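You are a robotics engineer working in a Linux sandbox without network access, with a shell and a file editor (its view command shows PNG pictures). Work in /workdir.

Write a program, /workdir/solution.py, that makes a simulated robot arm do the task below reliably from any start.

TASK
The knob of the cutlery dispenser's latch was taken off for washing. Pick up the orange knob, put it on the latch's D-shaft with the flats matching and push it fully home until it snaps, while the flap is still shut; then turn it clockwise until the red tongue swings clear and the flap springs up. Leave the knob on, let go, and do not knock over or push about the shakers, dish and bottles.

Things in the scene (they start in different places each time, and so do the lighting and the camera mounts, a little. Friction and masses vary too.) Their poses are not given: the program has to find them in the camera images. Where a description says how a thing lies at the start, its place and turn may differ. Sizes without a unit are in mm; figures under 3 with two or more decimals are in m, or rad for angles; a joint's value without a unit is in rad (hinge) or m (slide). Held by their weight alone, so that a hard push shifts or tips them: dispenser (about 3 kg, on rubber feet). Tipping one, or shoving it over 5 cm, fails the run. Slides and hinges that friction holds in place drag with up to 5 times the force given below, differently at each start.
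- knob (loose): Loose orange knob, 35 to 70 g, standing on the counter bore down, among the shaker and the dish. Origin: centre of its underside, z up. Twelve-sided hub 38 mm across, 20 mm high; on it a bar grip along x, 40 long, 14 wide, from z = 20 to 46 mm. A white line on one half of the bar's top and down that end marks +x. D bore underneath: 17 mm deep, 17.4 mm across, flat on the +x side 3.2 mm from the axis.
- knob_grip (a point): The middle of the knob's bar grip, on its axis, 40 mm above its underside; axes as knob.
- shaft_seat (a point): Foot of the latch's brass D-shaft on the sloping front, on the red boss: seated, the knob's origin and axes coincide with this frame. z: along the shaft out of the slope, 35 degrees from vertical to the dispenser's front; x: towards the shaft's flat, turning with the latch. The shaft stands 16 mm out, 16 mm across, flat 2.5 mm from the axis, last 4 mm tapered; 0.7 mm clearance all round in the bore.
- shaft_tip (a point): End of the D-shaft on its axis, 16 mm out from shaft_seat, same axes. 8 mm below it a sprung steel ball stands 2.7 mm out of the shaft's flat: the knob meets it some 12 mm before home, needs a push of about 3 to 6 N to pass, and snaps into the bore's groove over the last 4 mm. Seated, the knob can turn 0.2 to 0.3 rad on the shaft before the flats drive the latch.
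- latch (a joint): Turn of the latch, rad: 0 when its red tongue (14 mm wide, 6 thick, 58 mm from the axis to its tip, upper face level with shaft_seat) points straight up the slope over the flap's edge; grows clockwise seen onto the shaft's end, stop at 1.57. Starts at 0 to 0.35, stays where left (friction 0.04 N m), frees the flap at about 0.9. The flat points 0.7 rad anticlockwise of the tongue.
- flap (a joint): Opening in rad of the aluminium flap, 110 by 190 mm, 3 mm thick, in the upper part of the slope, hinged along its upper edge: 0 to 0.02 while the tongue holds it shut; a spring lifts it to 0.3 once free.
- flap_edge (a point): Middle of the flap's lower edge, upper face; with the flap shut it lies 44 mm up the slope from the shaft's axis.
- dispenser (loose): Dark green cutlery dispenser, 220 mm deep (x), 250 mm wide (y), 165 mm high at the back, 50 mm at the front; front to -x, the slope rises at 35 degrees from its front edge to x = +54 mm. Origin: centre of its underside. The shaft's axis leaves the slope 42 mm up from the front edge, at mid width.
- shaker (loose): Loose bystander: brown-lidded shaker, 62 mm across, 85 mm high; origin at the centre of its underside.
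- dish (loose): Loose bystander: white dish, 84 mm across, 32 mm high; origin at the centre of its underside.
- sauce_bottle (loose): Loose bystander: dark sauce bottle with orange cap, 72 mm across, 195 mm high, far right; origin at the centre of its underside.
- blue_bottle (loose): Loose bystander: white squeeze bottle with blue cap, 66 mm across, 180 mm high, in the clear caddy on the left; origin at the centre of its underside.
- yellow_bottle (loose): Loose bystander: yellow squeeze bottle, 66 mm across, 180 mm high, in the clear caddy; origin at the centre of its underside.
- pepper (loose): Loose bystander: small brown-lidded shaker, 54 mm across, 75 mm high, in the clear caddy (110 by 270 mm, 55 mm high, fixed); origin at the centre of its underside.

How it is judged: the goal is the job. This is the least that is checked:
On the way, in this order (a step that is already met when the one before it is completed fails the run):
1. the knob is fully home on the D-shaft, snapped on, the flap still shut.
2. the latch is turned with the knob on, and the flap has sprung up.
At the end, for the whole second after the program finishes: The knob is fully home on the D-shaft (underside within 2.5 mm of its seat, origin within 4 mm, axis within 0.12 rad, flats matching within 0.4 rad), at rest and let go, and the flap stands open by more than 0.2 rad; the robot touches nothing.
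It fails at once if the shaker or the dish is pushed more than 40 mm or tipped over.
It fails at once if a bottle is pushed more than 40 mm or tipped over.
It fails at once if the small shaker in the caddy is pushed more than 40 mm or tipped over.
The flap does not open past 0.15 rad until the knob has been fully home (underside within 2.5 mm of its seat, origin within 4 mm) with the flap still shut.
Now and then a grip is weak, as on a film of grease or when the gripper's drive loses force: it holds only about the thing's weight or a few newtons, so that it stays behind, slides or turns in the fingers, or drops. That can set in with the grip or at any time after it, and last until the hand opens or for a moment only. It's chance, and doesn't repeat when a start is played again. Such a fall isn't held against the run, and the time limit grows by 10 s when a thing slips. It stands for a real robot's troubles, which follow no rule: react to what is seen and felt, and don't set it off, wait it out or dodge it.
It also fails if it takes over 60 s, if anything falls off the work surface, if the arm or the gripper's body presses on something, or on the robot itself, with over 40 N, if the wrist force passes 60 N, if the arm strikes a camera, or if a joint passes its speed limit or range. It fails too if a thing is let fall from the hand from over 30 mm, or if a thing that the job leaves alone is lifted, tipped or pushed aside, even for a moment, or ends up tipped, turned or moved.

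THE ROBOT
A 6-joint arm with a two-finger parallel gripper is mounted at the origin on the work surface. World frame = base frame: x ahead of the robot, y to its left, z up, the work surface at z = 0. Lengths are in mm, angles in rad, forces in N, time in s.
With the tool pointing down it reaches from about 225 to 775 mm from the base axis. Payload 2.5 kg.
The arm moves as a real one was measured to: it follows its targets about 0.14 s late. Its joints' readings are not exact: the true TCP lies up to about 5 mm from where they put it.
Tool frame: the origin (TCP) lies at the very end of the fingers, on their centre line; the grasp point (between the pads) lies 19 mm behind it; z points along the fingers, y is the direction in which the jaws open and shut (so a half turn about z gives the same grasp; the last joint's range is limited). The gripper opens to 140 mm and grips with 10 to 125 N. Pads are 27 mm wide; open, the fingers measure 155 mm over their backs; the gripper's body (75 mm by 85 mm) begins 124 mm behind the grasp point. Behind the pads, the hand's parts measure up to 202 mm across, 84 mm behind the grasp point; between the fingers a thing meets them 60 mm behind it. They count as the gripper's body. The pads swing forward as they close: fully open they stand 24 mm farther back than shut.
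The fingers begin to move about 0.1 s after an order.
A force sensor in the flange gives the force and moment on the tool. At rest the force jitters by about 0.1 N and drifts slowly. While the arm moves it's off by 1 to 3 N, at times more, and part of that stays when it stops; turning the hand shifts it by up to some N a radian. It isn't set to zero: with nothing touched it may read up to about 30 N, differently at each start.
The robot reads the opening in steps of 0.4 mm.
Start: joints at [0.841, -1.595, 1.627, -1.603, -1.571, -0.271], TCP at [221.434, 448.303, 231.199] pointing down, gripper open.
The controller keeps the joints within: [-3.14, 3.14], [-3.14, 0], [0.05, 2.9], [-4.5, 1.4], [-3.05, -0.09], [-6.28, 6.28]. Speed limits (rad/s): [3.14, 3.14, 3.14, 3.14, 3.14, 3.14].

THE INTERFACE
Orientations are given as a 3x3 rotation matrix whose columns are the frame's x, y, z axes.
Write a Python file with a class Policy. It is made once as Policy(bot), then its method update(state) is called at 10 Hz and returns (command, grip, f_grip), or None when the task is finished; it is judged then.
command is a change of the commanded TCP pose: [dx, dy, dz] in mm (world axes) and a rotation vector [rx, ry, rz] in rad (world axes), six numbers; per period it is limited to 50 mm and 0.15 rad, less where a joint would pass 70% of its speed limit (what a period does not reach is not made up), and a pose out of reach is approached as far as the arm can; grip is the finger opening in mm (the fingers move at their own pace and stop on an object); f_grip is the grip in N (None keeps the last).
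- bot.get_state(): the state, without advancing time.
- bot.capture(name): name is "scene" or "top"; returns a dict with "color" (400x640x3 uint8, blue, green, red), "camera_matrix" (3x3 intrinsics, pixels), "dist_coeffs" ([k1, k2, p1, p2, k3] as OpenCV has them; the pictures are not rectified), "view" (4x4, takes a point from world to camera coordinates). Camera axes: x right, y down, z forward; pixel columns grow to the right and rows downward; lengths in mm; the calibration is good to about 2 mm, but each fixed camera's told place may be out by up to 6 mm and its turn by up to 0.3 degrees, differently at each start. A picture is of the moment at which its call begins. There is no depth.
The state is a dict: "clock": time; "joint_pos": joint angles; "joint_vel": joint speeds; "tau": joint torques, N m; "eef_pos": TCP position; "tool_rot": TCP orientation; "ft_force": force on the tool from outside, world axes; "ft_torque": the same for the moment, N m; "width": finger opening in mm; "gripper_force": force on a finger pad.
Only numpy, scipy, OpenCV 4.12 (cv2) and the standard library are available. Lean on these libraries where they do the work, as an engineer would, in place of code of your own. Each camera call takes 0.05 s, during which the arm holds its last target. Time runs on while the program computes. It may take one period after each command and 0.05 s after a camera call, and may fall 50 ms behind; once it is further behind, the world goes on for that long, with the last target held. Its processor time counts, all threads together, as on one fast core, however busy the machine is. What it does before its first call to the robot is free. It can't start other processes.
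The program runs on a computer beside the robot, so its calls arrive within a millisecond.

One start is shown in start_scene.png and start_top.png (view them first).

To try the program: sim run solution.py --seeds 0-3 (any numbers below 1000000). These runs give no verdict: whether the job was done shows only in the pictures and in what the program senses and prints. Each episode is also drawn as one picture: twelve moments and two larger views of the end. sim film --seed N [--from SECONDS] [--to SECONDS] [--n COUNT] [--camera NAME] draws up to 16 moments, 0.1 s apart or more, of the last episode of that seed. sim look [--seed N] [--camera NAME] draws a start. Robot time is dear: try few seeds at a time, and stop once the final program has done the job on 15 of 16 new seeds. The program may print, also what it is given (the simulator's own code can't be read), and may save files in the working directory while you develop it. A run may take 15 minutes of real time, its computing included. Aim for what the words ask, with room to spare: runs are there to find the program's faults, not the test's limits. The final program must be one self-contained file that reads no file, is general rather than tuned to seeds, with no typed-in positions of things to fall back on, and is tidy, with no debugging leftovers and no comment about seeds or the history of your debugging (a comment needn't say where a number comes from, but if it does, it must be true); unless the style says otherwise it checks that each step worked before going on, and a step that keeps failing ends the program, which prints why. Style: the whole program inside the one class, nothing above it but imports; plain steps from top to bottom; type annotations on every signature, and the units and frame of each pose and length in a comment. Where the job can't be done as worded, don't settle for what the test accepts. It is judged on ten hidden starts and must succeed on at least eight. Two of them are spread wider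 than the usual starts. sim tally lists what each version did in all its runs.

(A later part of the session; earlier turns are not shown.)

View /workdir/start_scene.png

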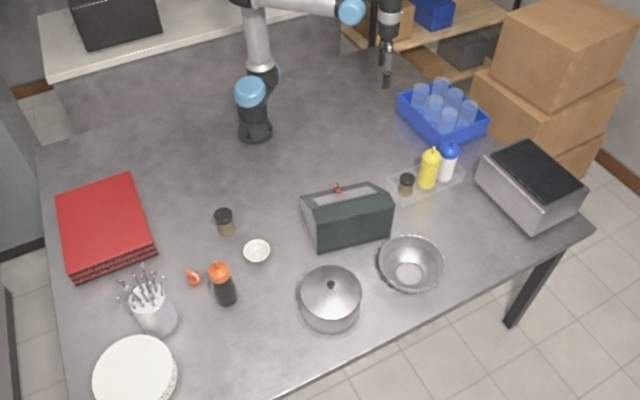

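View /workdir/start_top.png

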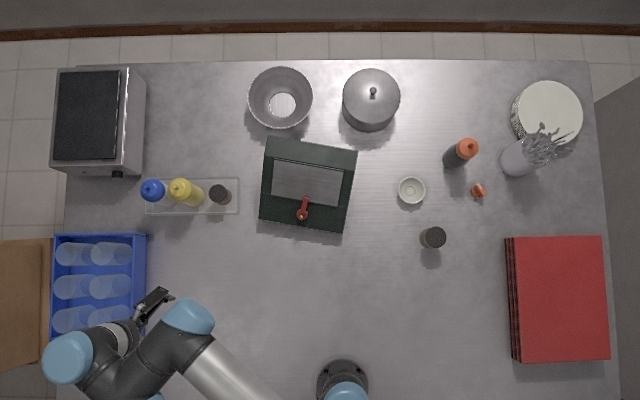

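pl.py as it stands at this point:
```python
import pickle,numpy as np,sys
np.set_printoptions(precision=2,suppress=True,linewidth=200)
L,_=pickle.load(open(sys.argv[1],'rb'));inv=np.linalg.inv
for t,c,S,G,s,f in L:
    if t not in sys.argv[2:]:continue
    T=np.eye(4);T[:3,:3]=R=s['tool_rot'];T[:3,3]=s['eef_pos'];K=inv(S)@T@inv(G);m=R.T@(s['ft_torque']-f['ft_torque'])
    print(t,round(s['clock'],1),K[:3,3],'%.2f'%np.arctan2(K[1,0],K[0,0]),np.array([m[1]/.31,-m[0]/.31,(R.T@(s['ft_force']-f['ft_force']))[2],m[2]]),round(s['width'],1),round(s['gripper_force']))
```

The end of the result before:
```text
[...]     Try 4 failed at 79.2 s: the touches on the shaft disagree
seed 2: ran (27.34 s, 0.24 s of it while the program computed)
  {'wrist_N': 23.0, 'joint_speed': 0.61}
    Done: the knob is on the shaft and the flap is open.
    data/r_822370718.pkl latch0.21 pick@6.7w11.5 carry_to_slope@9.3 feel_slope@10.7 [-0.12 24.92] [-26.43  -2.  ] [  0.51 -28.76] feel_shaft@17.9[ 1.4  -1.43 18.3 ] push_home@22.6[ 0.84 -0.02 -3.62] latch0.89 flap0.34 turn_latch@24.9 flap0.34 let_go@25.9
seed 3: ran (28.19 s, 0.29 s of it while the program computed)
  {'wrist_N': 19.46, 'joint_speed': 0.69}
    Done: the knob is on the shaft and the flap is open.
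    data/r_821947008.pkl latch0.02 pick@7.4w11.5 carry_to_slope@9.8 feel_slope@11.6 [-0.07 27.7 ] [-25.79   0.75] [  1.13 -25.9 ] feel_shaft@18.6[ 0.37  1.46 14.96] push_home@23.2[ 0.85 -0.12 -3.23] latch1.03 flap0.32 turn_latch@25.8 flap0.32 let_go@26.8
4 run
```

```bash
cd /workdir; python3 pl.py data/r_822249576.pkl feel_slope push_home turn_latch; python3 pl.py data/r_822179994.pkl feel_shaft | sed -n 1,75p; ls pics
```

```text
feel_slope 10.1 [21.77 43.07  4.01] 0.00 [ 4.99  2.54 -1.78 -0.04] 11.5 61
feel_slope 10.2 [21.65 43.14 -0.4 ] -0.00 [ 5.19  2.49 -0.9  -0.01] 11.5 61
feel_slope 10.3 [21.48 43.26 -2.46] -0.00 [ 5.07  2.5  -1.45 -0.03] 11.5 61
feel_slope 10.4 [21.58 43.2  -2.99] -0.00 [ 5.08  2.51 -1.45 -0.03] 11.5 61
feel_slope 10.5 [21.61 43.2  -3.58] -0.00 [ 5.1   2.55 -1.52 -0.02] 11.5 61
feel_slope 10.6 [21.62 43.17 -4.22] -0.00 [ 5.11  2.52 -1.7  -0.03] 11.5 61
feel_slope 10.7 [21.64 43.16 -4.91] -0.00 [ 5.08  2.48 -1.82 -0.03] 11.5 61
feel_slope 10.8 [21.63 43.18 -5.62] -0.00 [ 5.09  2.49 -2.04 -0.02] 11.5 61
feel_slope 10.9 [21.61 43.2  -6.32] -0.00 [ 5.1   2.56 -1.45 -0.03] 11.5 61
feel_slope 11.0 [21.63 43.17 -7.01] -0.00 [ 5.12  2.55 -1.2  -0.02] 11.5 61
feel_slope 11.1 [21.62 43.21 -7.72] -0.00 [ 5.16  2.57 -1.23 -0.02] 11.5 61
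feel_slope 11.2 [21.84 42.99 -8.25] 0.00 [  7.51   4.28 -17.3   -0.02] 11.5 63
feel_slope 11.3 [ 21.74  43.02 -12.85] -0.00 [ 5.33  2.59 -0.02 -0.01] 11.5 61
feel_slope 11.4 [21.51 43.23 -6.72] -0.00 [ 5.09  2.53  0.97 -0.02] 11.5 61
push_home 18.0 [  0.11 -29.3   20.87] -0.00 [ 5.01  2.07 -1.41 -0.03] 11.5 62
push_home 18.1 [  0.19 -23.42  23.41] -0.00 [ 5.06  2.04 -0.87 -0.03] 11.5 61
push_home 18.2 [  0.03 -12.04  22.91] -0.00 [ 5.18  2.72 -1.29 -0.02] 11.5 61
push_home 18.3 [ 0.06 -3.68 21.66] 0.00 [ 5.2   2.84 -1.74 -0.03] 11.5 61
push_home 18.4 [ 0.03 -0.79 19.02] 0.00 [ 5.14  2.62 -1.68 -0.03] 11.5 61
push_home 18.5 [-0.04 -0.09 17.86] -0.00 [ 5.04  2.44 -1.82 -0.03] 11.5 61
push_home 18.6 [-0.06  0.05 17.54] -0.00 [ 5.1   2.49 -1.21 -0.02] 11.5 61
push_home 18.7 [-0.06  0.05 17.39] -0.00 [-0.02  0.03 -0.37 -0.01] 11.5 61
push_home 18.8 [-0.02  0.03 16.93] -0.00 [-0.  -0.  -0.1 -0. ] 11.5 61
push_home 18.9 [-0.04  0.05 16.27] -0.00 [ 0.01 -0.07  0.15  0.  ] 11.5 61
push_home 19.0 [-0.04  0.1  15.56] -0.00 [ 0.02 -0.06  0.28 -0.  ] 11.5 61
push_home 19.1 [-0.03  0.08 14.87] -0.00 [-0.   -0.02 -0.08 -0.  ] 11.5 61
push_home 19.2 [-0.03  0.06 14.18] -0.00 [-0.06  0.03 -0.03 -0.  ] 11.5 61
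push_home 19.3 [-0.04  0.08 13.47] -0.00 [0.01 0.07 0.21 0.  ] 11.5 61
push_home 19.4 [-0.05  0.08 12.77] -0.00 [0.05 0.07 0.26 0.01] 11.5 61
push_home 19.5 [-0.03  0.07 12.09] -0.00 [-0.05  0.07  0.18  0.  ] 11.5 61
push_home 19.6 [-0.05  0.06 11.37] -0.00 [-0.1   0.03  0.16 -0.01] 11.5 61
push_home 19.7 [-0.03  0.07 10.67] -0.00 [-0.08  0.01 -0.57 -0.01] 11.5 61
push_home 19.8 [-0.02  0.04  9.98] -0.00 [ 0.03  0.02 -0.3  -0.01] 11.5 61
push_home 19.9 [-0.05  0.07  9.28] -0.00 [-0.02  0.06 -0.45  0.01] 11.5 61
push_home 20.0 [-0.04  0.07  8.57] -0.00 [-0.05  0.01 -0.33 -0.  ] 11.5 61
push_home 20.1 [-0.06  0.1   7.87] -0.00 [-0.32  0.05 -0.77  0.  ] 11.5 62
push_home 20.2 [0.1  0.04 7.22] 0.00 [-0.94  0.06 -1.23  0.01] 11.5 62
push_home 20.3 [ 0.29 -0.05  6.6 ] 0.00 [-1.78  0.06 -1.45 -0.  ] 11.5 62
push_home 20.4 [ 0.46 -0.05  5.94] 0.00 [-2.24 -0.02 -1.39  0.  ] 11.5 62
push_home 20.5 [ 0.55 -0.05  5.24] 0.00 [-1.99  0.06 -1.78 -0.01] 11.5 62
push_home 20.6 [ 0.61 -0.05  4.53] 0.00 [-1.58  0.26 -1.57 -0.01] 11.5 62
push_home 20.7 [ 0.66 -0.02  3.82] 0.00 [-1.2   0.27 -1.71  0.  ] 11.5 62
push_home 20.8 [ 0.72 -0.02  3.11] 0.00 [-0.75  0.19 -2.62 -0.01] 11.5 62
push_home 20.9 [ 0.73 -0.02  2.42] 0.00 [-0.35  0.18 -1.92  0.  ] 11.5 62
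push_home 21.0 [ 0.74 -0.01  1.79] 0.00 [-0.24  0.06 -2.14  0.01] 11.5 62
push_home 21.1 [0.75 0.04 1.31] 0.00 [-0.11 -0.04 -1.8   0.  ] 11.5 62
push_home 21.2 [0.71 0.05 0.92] -0.00 [-0.1  -0.11 -1.6  -0.  ] 11.5 62
push_home 21.3 [0.71 0.05 0.56] -0.00 [-0.02 -0.07 -1.43  0.  ] 11.5 62
push_home 21.4 [0.72 0.07 0.21] -0.00 [-0.1  -0.1  -0.85  0.  ] 11.5 62
push_home 21.5 [ 0.69  0.06 -0.15] -0.00 [-0.07 -0.03 -0.39  0.01] 11.5 62
push_home 21.6 [ 0.68  0.12 -0.53] -0.00 [ 0.05 -0.03  0.12  0.01] 11.5 62
push_home 21.7 [ 0.66  0.08 -0.88] -0.00 [0.07 0.02 0.28 0.01] 11.5 62
push_home 21.8 [ 0.64  0.13 -1.25] -0.00 [ 0.08  0.03  0.57 -0.  ] 11.5 62
push_home 21.9 [ 0.6   0.14 -1.61] -0.00 [ 0.18  0.01 -0.15 -0.01] 11.5 62
push_home 22.0 [ 0.6   0.13 -1.96] -0.00 [ 0.31  0.06 -0.14  0.01] 11.5 62
push_home 22.1 [ 0.58  0.15 -2.32] -0.00 [ 0.31  0.06 -0.22 -0.02] 11.5 62
push_home 22.2 [ 0.61  0.12 -2.64] -0.00 [0.31 0.11 0.09 0.  ] 11.5 62
push_home 22.3 [ 0.62  0.12 -2.98] -0.00 [0.23 0.1  0.05 0.01] 11.5 62
push_home 22.4 [ 0.58  0.12 -3.34] -0.00 [ 0.3   0.22 -0.98 -0.  ] 11.5 62
push_home 22.5 [ 0.66  0.02 -3.56] 0.00 [  2.63   2.41 -11.85  -0.01] 11.5 63
push_home 22.6 [ 0.75 -0.05 -3.64] 0.00 [  2.88   2.66 -13.89  -0.  ] 11.5 63
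turn_latch 22.7 [ 0.68 -0.07 -3.53] -0.01 [ 1.06  0.26 -5.39 -0.02] 11.5 62
turn_latch 22.8 [ 0.58  0.16 -3.42] -0.05 [-0.33  0.27 -1.34 -0.01] 11.5 62
turn_latch 22.9 [ 0.47  0.35 -3.42] -0.12 [-0.17  0.33 -1.81  0.  ] 11.5 62
turn_latch 23.0 [ 0.52  0.45 -3.45] -0.18 [-0.59  0.53 -2.23  0.  ] 11.5 62
turn_latch 23.1 [ 0.68  0.36 -3.43] -0.25 [-1.56 -0.3  -1.93 -0.03] 11.5 62
turn_latch 23.2 [ 0.74  0.26 -3.45] -0.31 [-1.75 -1.04 -2.33 -0.07] 11.5 62
turn_latch 23.3 [ 0.8   0.18 -3.49] -0.38 [-1.36 -1.17 -2.03 -0.12] 11.5 62
turn_latch 23.4 [ 0.9   0.13 -3.53] -0.45 [-0.64 -0.7  -4.59 -0.18] 11.5 62
turn_latch 23.5 [ 1.01  0.11 -3.56] -0.52 [ 0.23  0.11 -5.94 -0.21] 11.5 62
turn_latch 23.6 [ 1.    0.04 -3.57] -0.58 [ 0.74  0.02 -6.95 -0.23] 11.5 62
turn_latch 23.7 [ 1.    0.07 -3.58] -0.65 [ 0.35 -0.17 -6.66 -0.22] 11.5 62
turn_latch 23.8 [ 0.99  0.06 -3.54] -0.72 [-0.35 -0.06 -4.51 -0.23] 11.5 62
turn_latch 23.9 [ 0.96  0.08 -3.53] -0.78 [-0.87 -0.12 -3.45 -0.23] 11.5 62
turn_latch 24.0 [ 0.98  0.07 -3.52] -0.85 [-0.85 -0.04 -3.37 -0.24] 11.5 62
turn_latch 24.1 [ 1.02  0.02 -3.55] -0.92 [-0.26 -0.08 -4.93 -0.23] 11.5 62
turn_latch 24.2 [ 1.03 -0.01 -3.56] -0.98 [ 0.18 -0.19 -6.32 -0.25] 11.5 62
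turn_latch 24.3 [ 1.03 -0.03 -3.56] -1.05 [ 0.34 -0.33 -8.1  -0.25] 11.5 62
turn_latch 24.4 [ 1.02 -0.03 -3.54] -1.12 [-0.05 -0.24 -6.49 -0.24] 11.5 62
turn_latch 24.5 [ 0.97 -0.08 -3.51] -1.19 [-0.81  0.02 -4.38 -0.23] 11.5 62
turn_latch 24.6 [ 0.95 -0.14 -3.5 ] -1.25 [-1.59  0.33 -2.   -0.23] 11.5 62
turn_latch 24.7 [ 0.96 -0.15 -3.51] -1.30 [-1.11  0.21 -3.74 -0.2 ] 11.5 62
turn_latch 24.8 [ 0.97 -0.11 -3.57] -1.27 [ 0.16  0.04 -4.63 -0.1 ] 11.5 62
turn_latch 24.9 [ 0.94 -0.12 -3.6 ] -1.22 [ 1.27 -0.87 -7.49 -0.07] 11.5 62
turn_latch 25.0 [ 0.95 -0.13 -3.6 ] -1.16 [ 1.82 -1.09 -7.84 -0.06] 11.5 62
turn_latch 25.1 [ 0.93 -0.11 -3.6 ] -1.14 [ 1.98 -1.08 -8.4  -0.04] 11.5 62
feel_shaft 23.4 [22.09 42.42  1.09] 0.00 [ 2.67  2.34 -1.08  0.04] 13.0 23
feel_shaft 23.5 [17.56 42.23  4.15] 0.00 [ 2.6   2.37 -0.49  0.05] 13.0 25
feel_shaft 23.6 [ 9.07 42.14  4.81] 0.00 [ 3.19  2.39 -1.32  0.04] 13.0 25
feel_shaft 23.7 [ 2.74 42.04  4.92] -0.00 [ 3.36  2.42 -1.    0.04] 13.0 25
feel_shaft 23.8 [ 0.64 41.91  4.99] -0.00 [ 3.13  2.38 -0.94  0.02] 13.0 25
feel_shaft 23.9 [ 0.11 41.97  4.98] -0.00 [ 3.04  2.37 -0.59  0.03] 13.0 25
feel_shaft 24.0 [ 0.04 41.84  5.  ] -0.00 [ 2.99  2.42 -0.43  0.04] 13.0 25
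feel_shaft 24.1 [-0.03 41.2   4.98] -0.00 [ 3.02  2.42 -1.17  0.04] 13.0 25
feel_shaft 24.2 [-0.02 40.26  4.99] -0.00 [ 3.01  2.38 -1.32  0.04] 13.0 25
feel_shaft 24.3 [-0.03 39.27  4.99] -0.00 [ 3.02  2.4  -1.36  0.04] 13.0 25
feel_shaft 24.4 [-0.02 38.28  4.98] -0.00 [ 3.02  2.41 -1.19  0.06] 13.0 25
feel_shaft 24.5 [-0.02 37.27  4.99] 0.00 [ 3.    2.4  -0.8   0.04] 13.0 25
feel_shaft 24.6 [-0.04 36.29  4.98] -0.00 [ 2.99  2.41 -0.55  0.04] 13.0 25
feel_shaft 24.7 [-0.02 35.28  4.98] -0.00 [ 3.02  2.4  -0.97  0.05] 13.0 25
feel_shaft 24.8 [-0.03 34.29  4.97] -0.00 [ 3.02  2.38 -1.04  0.04] 13.0 25
feel_shaft 24.9 [-0.04 33.32  4.97] -0.00 [ 3.    2.35 -0.62  0.04] 13.0 25
feel_shaft 25.0 [-0.01 32.28  4.99] -0.00 [ 2.99  2.36 -0.59  0.03] 13.0 25
feel_shaft 25.1 [-0.02 31.28  4.98] -0.00 [ 2.99  2.34 -0.83  0.04] 13.0 25
feel_shaft 25.2 [-0.02 30.29  4.98] -0.00 [ 3.02  2.42 -1.42  0.05] 13.0 25
feel_shaft 25.3 [-0.04 29.29  4.97] -0.00 [ 3.03  2.4  -0.95  0.05] 13.0 25
feel_shaft 25.4 [-0.02 28.33  4.97] -0.00 [ 3.05  2.41 -1.37  0.04] 13.0 25
feel_shaft 25.5 [-0.01 27.27  4.99] -0.00 [ 3.02  2.37 -0.4   0.04] 13.0 25
feel_shaft 25.6 [-0.03 26.28  4.98] -0.00 [ 3.    2.38 -0.91  0.05] 13.0 25
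feel_shaft 25.7 [-0.03 25.28  4.98] -0.00 [ 2.98  2.39 -0.61  0.04] 13.0 25
feel_shaft 25.8 [-0.02 24.27  4.99] -0.00 [ 3.03  2.4  -1.08  0.05] 13.0 25
feel_shaft 25.9 [-0.01 23.27  4.99] -0.00 [ 2.98  2.4  -0.89  0.05] 13.0 25
feel_shaft 26.0 [-0.06 22.29  4.98] -0.00 [ 3.    2.37 -0.95  0.04] 13.0 25
feel_shaft 26.1 [-0.03 21.26  4.98] -0.00 [ 3.04  2.36 -0.9   0.04] 13.0 25
feel_shaft 26.2 [-0.01 20.27  4.98] -0.00 [ 3.    2.37 -0.27  0.05] 13.0 25
feel_shaft 26.3 [-0.01 19.25  4.99] -0.00 [ 2.96  2.35 -0.39  0.04] 13.0 25
feel_shaft 26.4 [-0.02 18.28  4.98] -0.00 [ 3.05  2.36 -0.75  0.04] 13.0 25
feel_shaft 26.5 [-0.03 17.29  4.97] -0.00 [ 3.01  2.39 -0.76  0.04] 13.0 25
feel_shaft 26.6 [-0.02 16.25  5.  ] -0.00 [ 3.04  2.37 -1.13  0.04] 13.0 25
feel_shaft 26.7 [-0.01 15.29  4.99] -0.00 [ 3.02  2.37 -1.46  0.03] 13.0 25
feel_shaft 26.8 [-0.04 14.58  4.9 ] -0.00 [ 2.92  5.88 -2.46  0.05] 13.0 25
feel_shaft 26.9 [-0.02 14.65  4.84] -0.00 [ 2.73  4.58 -1.15  0.04] 13.0 25
feel_shaft 27.0 [-0.84 16.96  4.98] 0.00 [ 2.69  2.31 -1.56  0.05] 13.0 25
feel_shaft 27.1 [-5.92 21.24  5.05] 0.00 [ 2.64  2.14 -0.99  0.03] 13.0 25
feel_shaft 27.2 [-16.19  27.91   5.04] 0.00 [ 2.86  2.29 -1.11  0.03] 13.0 25
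feel_shaft 27.3 [-27.58  35.23   4.98] -0.00 [ 3.26  2.55 -0.71  0.03] 13.0 25
feel_shaft 27.4 [-35.14  38.85   4.93] -0.00 [ 3.41  3.13 -1.31  0.04] 13.0 25
feel_shaft 27.5 [-38.25  32.81   4.87] 0.00 [ 3.11  3.05 -1.38  0.04] 13.0 25
feel_shaft 27.6 [-40.1   19.07   4.93] 0.00 [ 3.    2.12 -0.27  0.04] 13.0 25
feel_shaft 27.7 [-41.4    8.59   4.98] -0.00 [ 3.1   1.85 -1.29  0.05] 13.0 25
feel_shaft 27.8 [-41.9   5.    5. ] -0.00 [ 3.07  2.17 -0.9   0.04] 13.0 25
feel_shaft 27.9 [-42.     4.23   4.98] -0.00 [ 2.99  2.35 -0.45  0.05] 13.0 25
feel_shaft 28.0 [-41.86   4.08   4.98] -0.00 [ 3.05  2.4  -0.62  0.05] 13.0 25
feel_shaft 28.1 [-41.19   4.     5.  ] -0.00 [ 3.01  2.34 -0.48  0.03] 13.0 25
feel_shaft 28.2 [-40.29   4.     4.99] -0.00 [2.95 2.34 0.11 0.04] 13.0 25
feel_shaft 28.3 [-39.31   3.99   5.  ] -0.00 [ 3.01  2.36 -0.33  0.04] 13.0 25
feel_shaft 28.4 [-38.31   4.01   4.98] -0.00 [ 3.01  2.35 -0.96  0.04] 13.0 25
feel_shaft 28.5 [-37.31   4.02   4.98] -0.00 [ 3.02  2.39 -1.15  0.04] 13.0 25
feel_shaft 28.6 [-36.3    3.99   5.  ] -0.00 [ 3.02  2.36 -0.78  0.03] 13.0 25
feel_shaft 28.7 [-35.3    4.02   4.98] -0.00 [ 3.01  2.38 -0.52  0.04] 13.0 25
feel_shaft 28.8 [-34.32   3.97   4.99] -0.00 [ 3.    2.37 -0.47  0.04] 13.0 25
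feel_shaft 28.9 [-33.31   3.99   4.99] -0.00 [ 3.    2.38 -0.26  0.04] 13.0 25
feel_shaft 29.0 [-32.3    3.98   5.  ] -0.00 [ 3.03  2.39 -0.76  0.05] 13.0 25
feel_shaft 29.1 [-31.3    3.99   5.  ] -0.00 [ 2.97  2.39 -0.27  0.05] 13.0 25
feel_shaft 29.2 [-30.34   4.04   4.97] -0.00 [ 2.99  2.38 -0.49  0.05] 13.0 25
feel_shaft 29.3 [-29.31   4.     4.99] -0.00 [ 3.05  2.39 -1.39  0.04] 13.0 25
feel_shaft 29.4 [-28.3    3.99   5.  ] -0.00 [ 3.02  2.37 -0.96  0.04] 13.0 25
feel_shaft 29.5 [-27.32   4.02   4.98] -0.00 [ 3.04  2.41 -1.02  0.03] 13.0 25
feel_shaft 29.6 [-26.33   4.03   4.96] -0.00 [ 3.03  2.38 -1.02  0.03] 13.0 25
feel_shaft 29.7 [-25.35   4.01   4.97] -0.00 [ 3.05  2.37 -1.06  0.03] 13.0 25
feel_shaft 29.8 [-24.32   4.03   4.99] -0.00 [ 3.04  2.36 -0.98  0.04] 13.0 25
feel_shaft 29.9 [-23.31   4.     4.98] -0.00 [ 3.02  2.4  -0.92  0.03] 13.0 25
feel_shaft 30.0 [-22.33   4.01   4.98] -0.00 [ 3.04  2.41 -1.25  0.03] 13.0 25
feel_shaft 30.1 [-21.32   4.     4.99] -0.00 [ 3.04  2.38 -1.19  0.04] 13.0 25
feel_shaft 30.2 [-20.32   4.01   4.99] -0.00 [ 2.99  2.37 -0.57  0.05] 13.0 25
feel_shaft 30.3 [-19.3    3.98   4.99] -0.00 [ 3.02  2.37 -1.11  0.04] 13.0 25
feel_shaft 30.4 [-18.34   3.98   4.99] -0.00 [ 3.    2.36 -0.31  0.04] 13.0 25
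feel_shaft 30.5 [-17.37   4.06   4.96] -0.00 [ 3.5   2.62 -0.73  0.06] 13.0 25
feel_shaft 30.6 [-16.38   4.03   4.97] -0.00 [ 3.56  2.69 -0.81  0.05] 13.0 25
feel_shaft 30.7 [-15.41   4.07   4.94] -0.00 [ 3.55  2.7  -0.79  0.05] 13.0 25
feel_shaft 30.8 [-14.4    4.08   4.95] -0.00 [ 3.58  2.68 -1.19  0.04] 13.0 25
film_13_0.png
film_17_0.png
film_17_1.png
film_17_2.png
film_17_3.png
```

```bash
cd /workdir; python3 - <<'E'
import pickle,numpy as np,cv2
L,P=pickle.load(open('data/r_822179994.pkl','rb'));last=None
for t,c,S,G,s,f in L[:330]:
    k=(round(s['width']),round(s['gripper_force']/4))
    if k!=last:print(t,round(s['clock'],1),s['eef_pos'].round(),round(s['width'],1),round(s['gripper_force'],1))
    last=k
O=[]
for n in('822249576','822370718','821947008'):
    P=pickle.load(open(f'data/r_{n}.pkl','rb'))[1]
    O.append(np.hstack([cv2.resize(v['color'][130:250,250:370],None,fx=3,fy=3,interpolation=2) for _,_,v in P]+[cv2.resize(P[0][2]['color'][340:400,300:390],None,fx=6,fy=6,interpolation=2)]))
cv2.imwrite('k.png',np.vstack(O).clip(0,255).astype(np.uint8))
E
```

View /workdir/k.png

View /workdir/pics/film_17_0.png

```text
 0.0 [221. 448. 231.] 139.9 0.0
pick 0.6 [224. 438. 231.] 117.6 0.0
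pick 0.7 [228. 420. 231.] 92.8 0.0
pick 0.8 [235. 391. 232.] 67.5 0.0
pick 0.9 [245. 353. 232.] 44.9 0.0
pick 1.0 [254. 311. 233.] 44.1 0.0
pick 4.5 [ 384. -273.   29.] 37.8 0.1
pick 4.6 [ 385. -273.   29.] 31.2 0.0
pick 4.7 [ 385. -273.   29.] 24.1 0.1
pick 4.8 [ 385. -273.   29.] 17.1 0.0
pick 6.2 [ 385. -274.   21.] 17.1 4.7
pick 6.4 [ 385. -274.   21.] 17.1 0.0
pick 6.5 [ 385. -274.   22.] 11.5 60.6
pick 6.7 [ 385. -274.   22.] 12.6 29.4
pick 6.8 [ 384. -273.   23.] 13.7 2.5
pick 7.0 [ 385. -274.   37.] 13.7 1.6
carry_to_slope 7.2 [ 385. -274.   51.] 0.4 0.0
recover 7.4 [ 385. -274.   59.] 19.7 0.0
pick 11.5 [224. 438. 231.] 42.3 0.0
pick 11.6 [228. 420. 231.] 44.1 0.0
pick 15.4 [ 388. -262.   29.] 37.8 0.1
pick 15.5 [ 388. -262.   29.] 31.2 0.0
pick 15.6 [ 388. -262.   29.] 24.1 0.0
pick 15.7 [ 388. -262.   29.] 17.1 0.0
pick 17.1 [ 388. -263.   21.] 17.1 4.6
pick 17.3 [ 388. -263.   21.] 17.1 0.0
pick 17.4 [ 388. -263.   22.] 11.5 60.5
carry_to_slope 18.9 [ 418. -129.   83.] 13.0 27.5
carry_to_slope 19.0 [ 423. -104.   88.] 13.0 25.3
feel_slope 23.1 [507. 156.  88.] 13.4 30.0
feel_slope 23.2 [506. 156.  89.] 13.4 13.8
feel_shaft 23.4 [498. 153. 100.] 13.0 23.4
set_down 33.8 [412. -24.  22.] 13.0 26.4
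```

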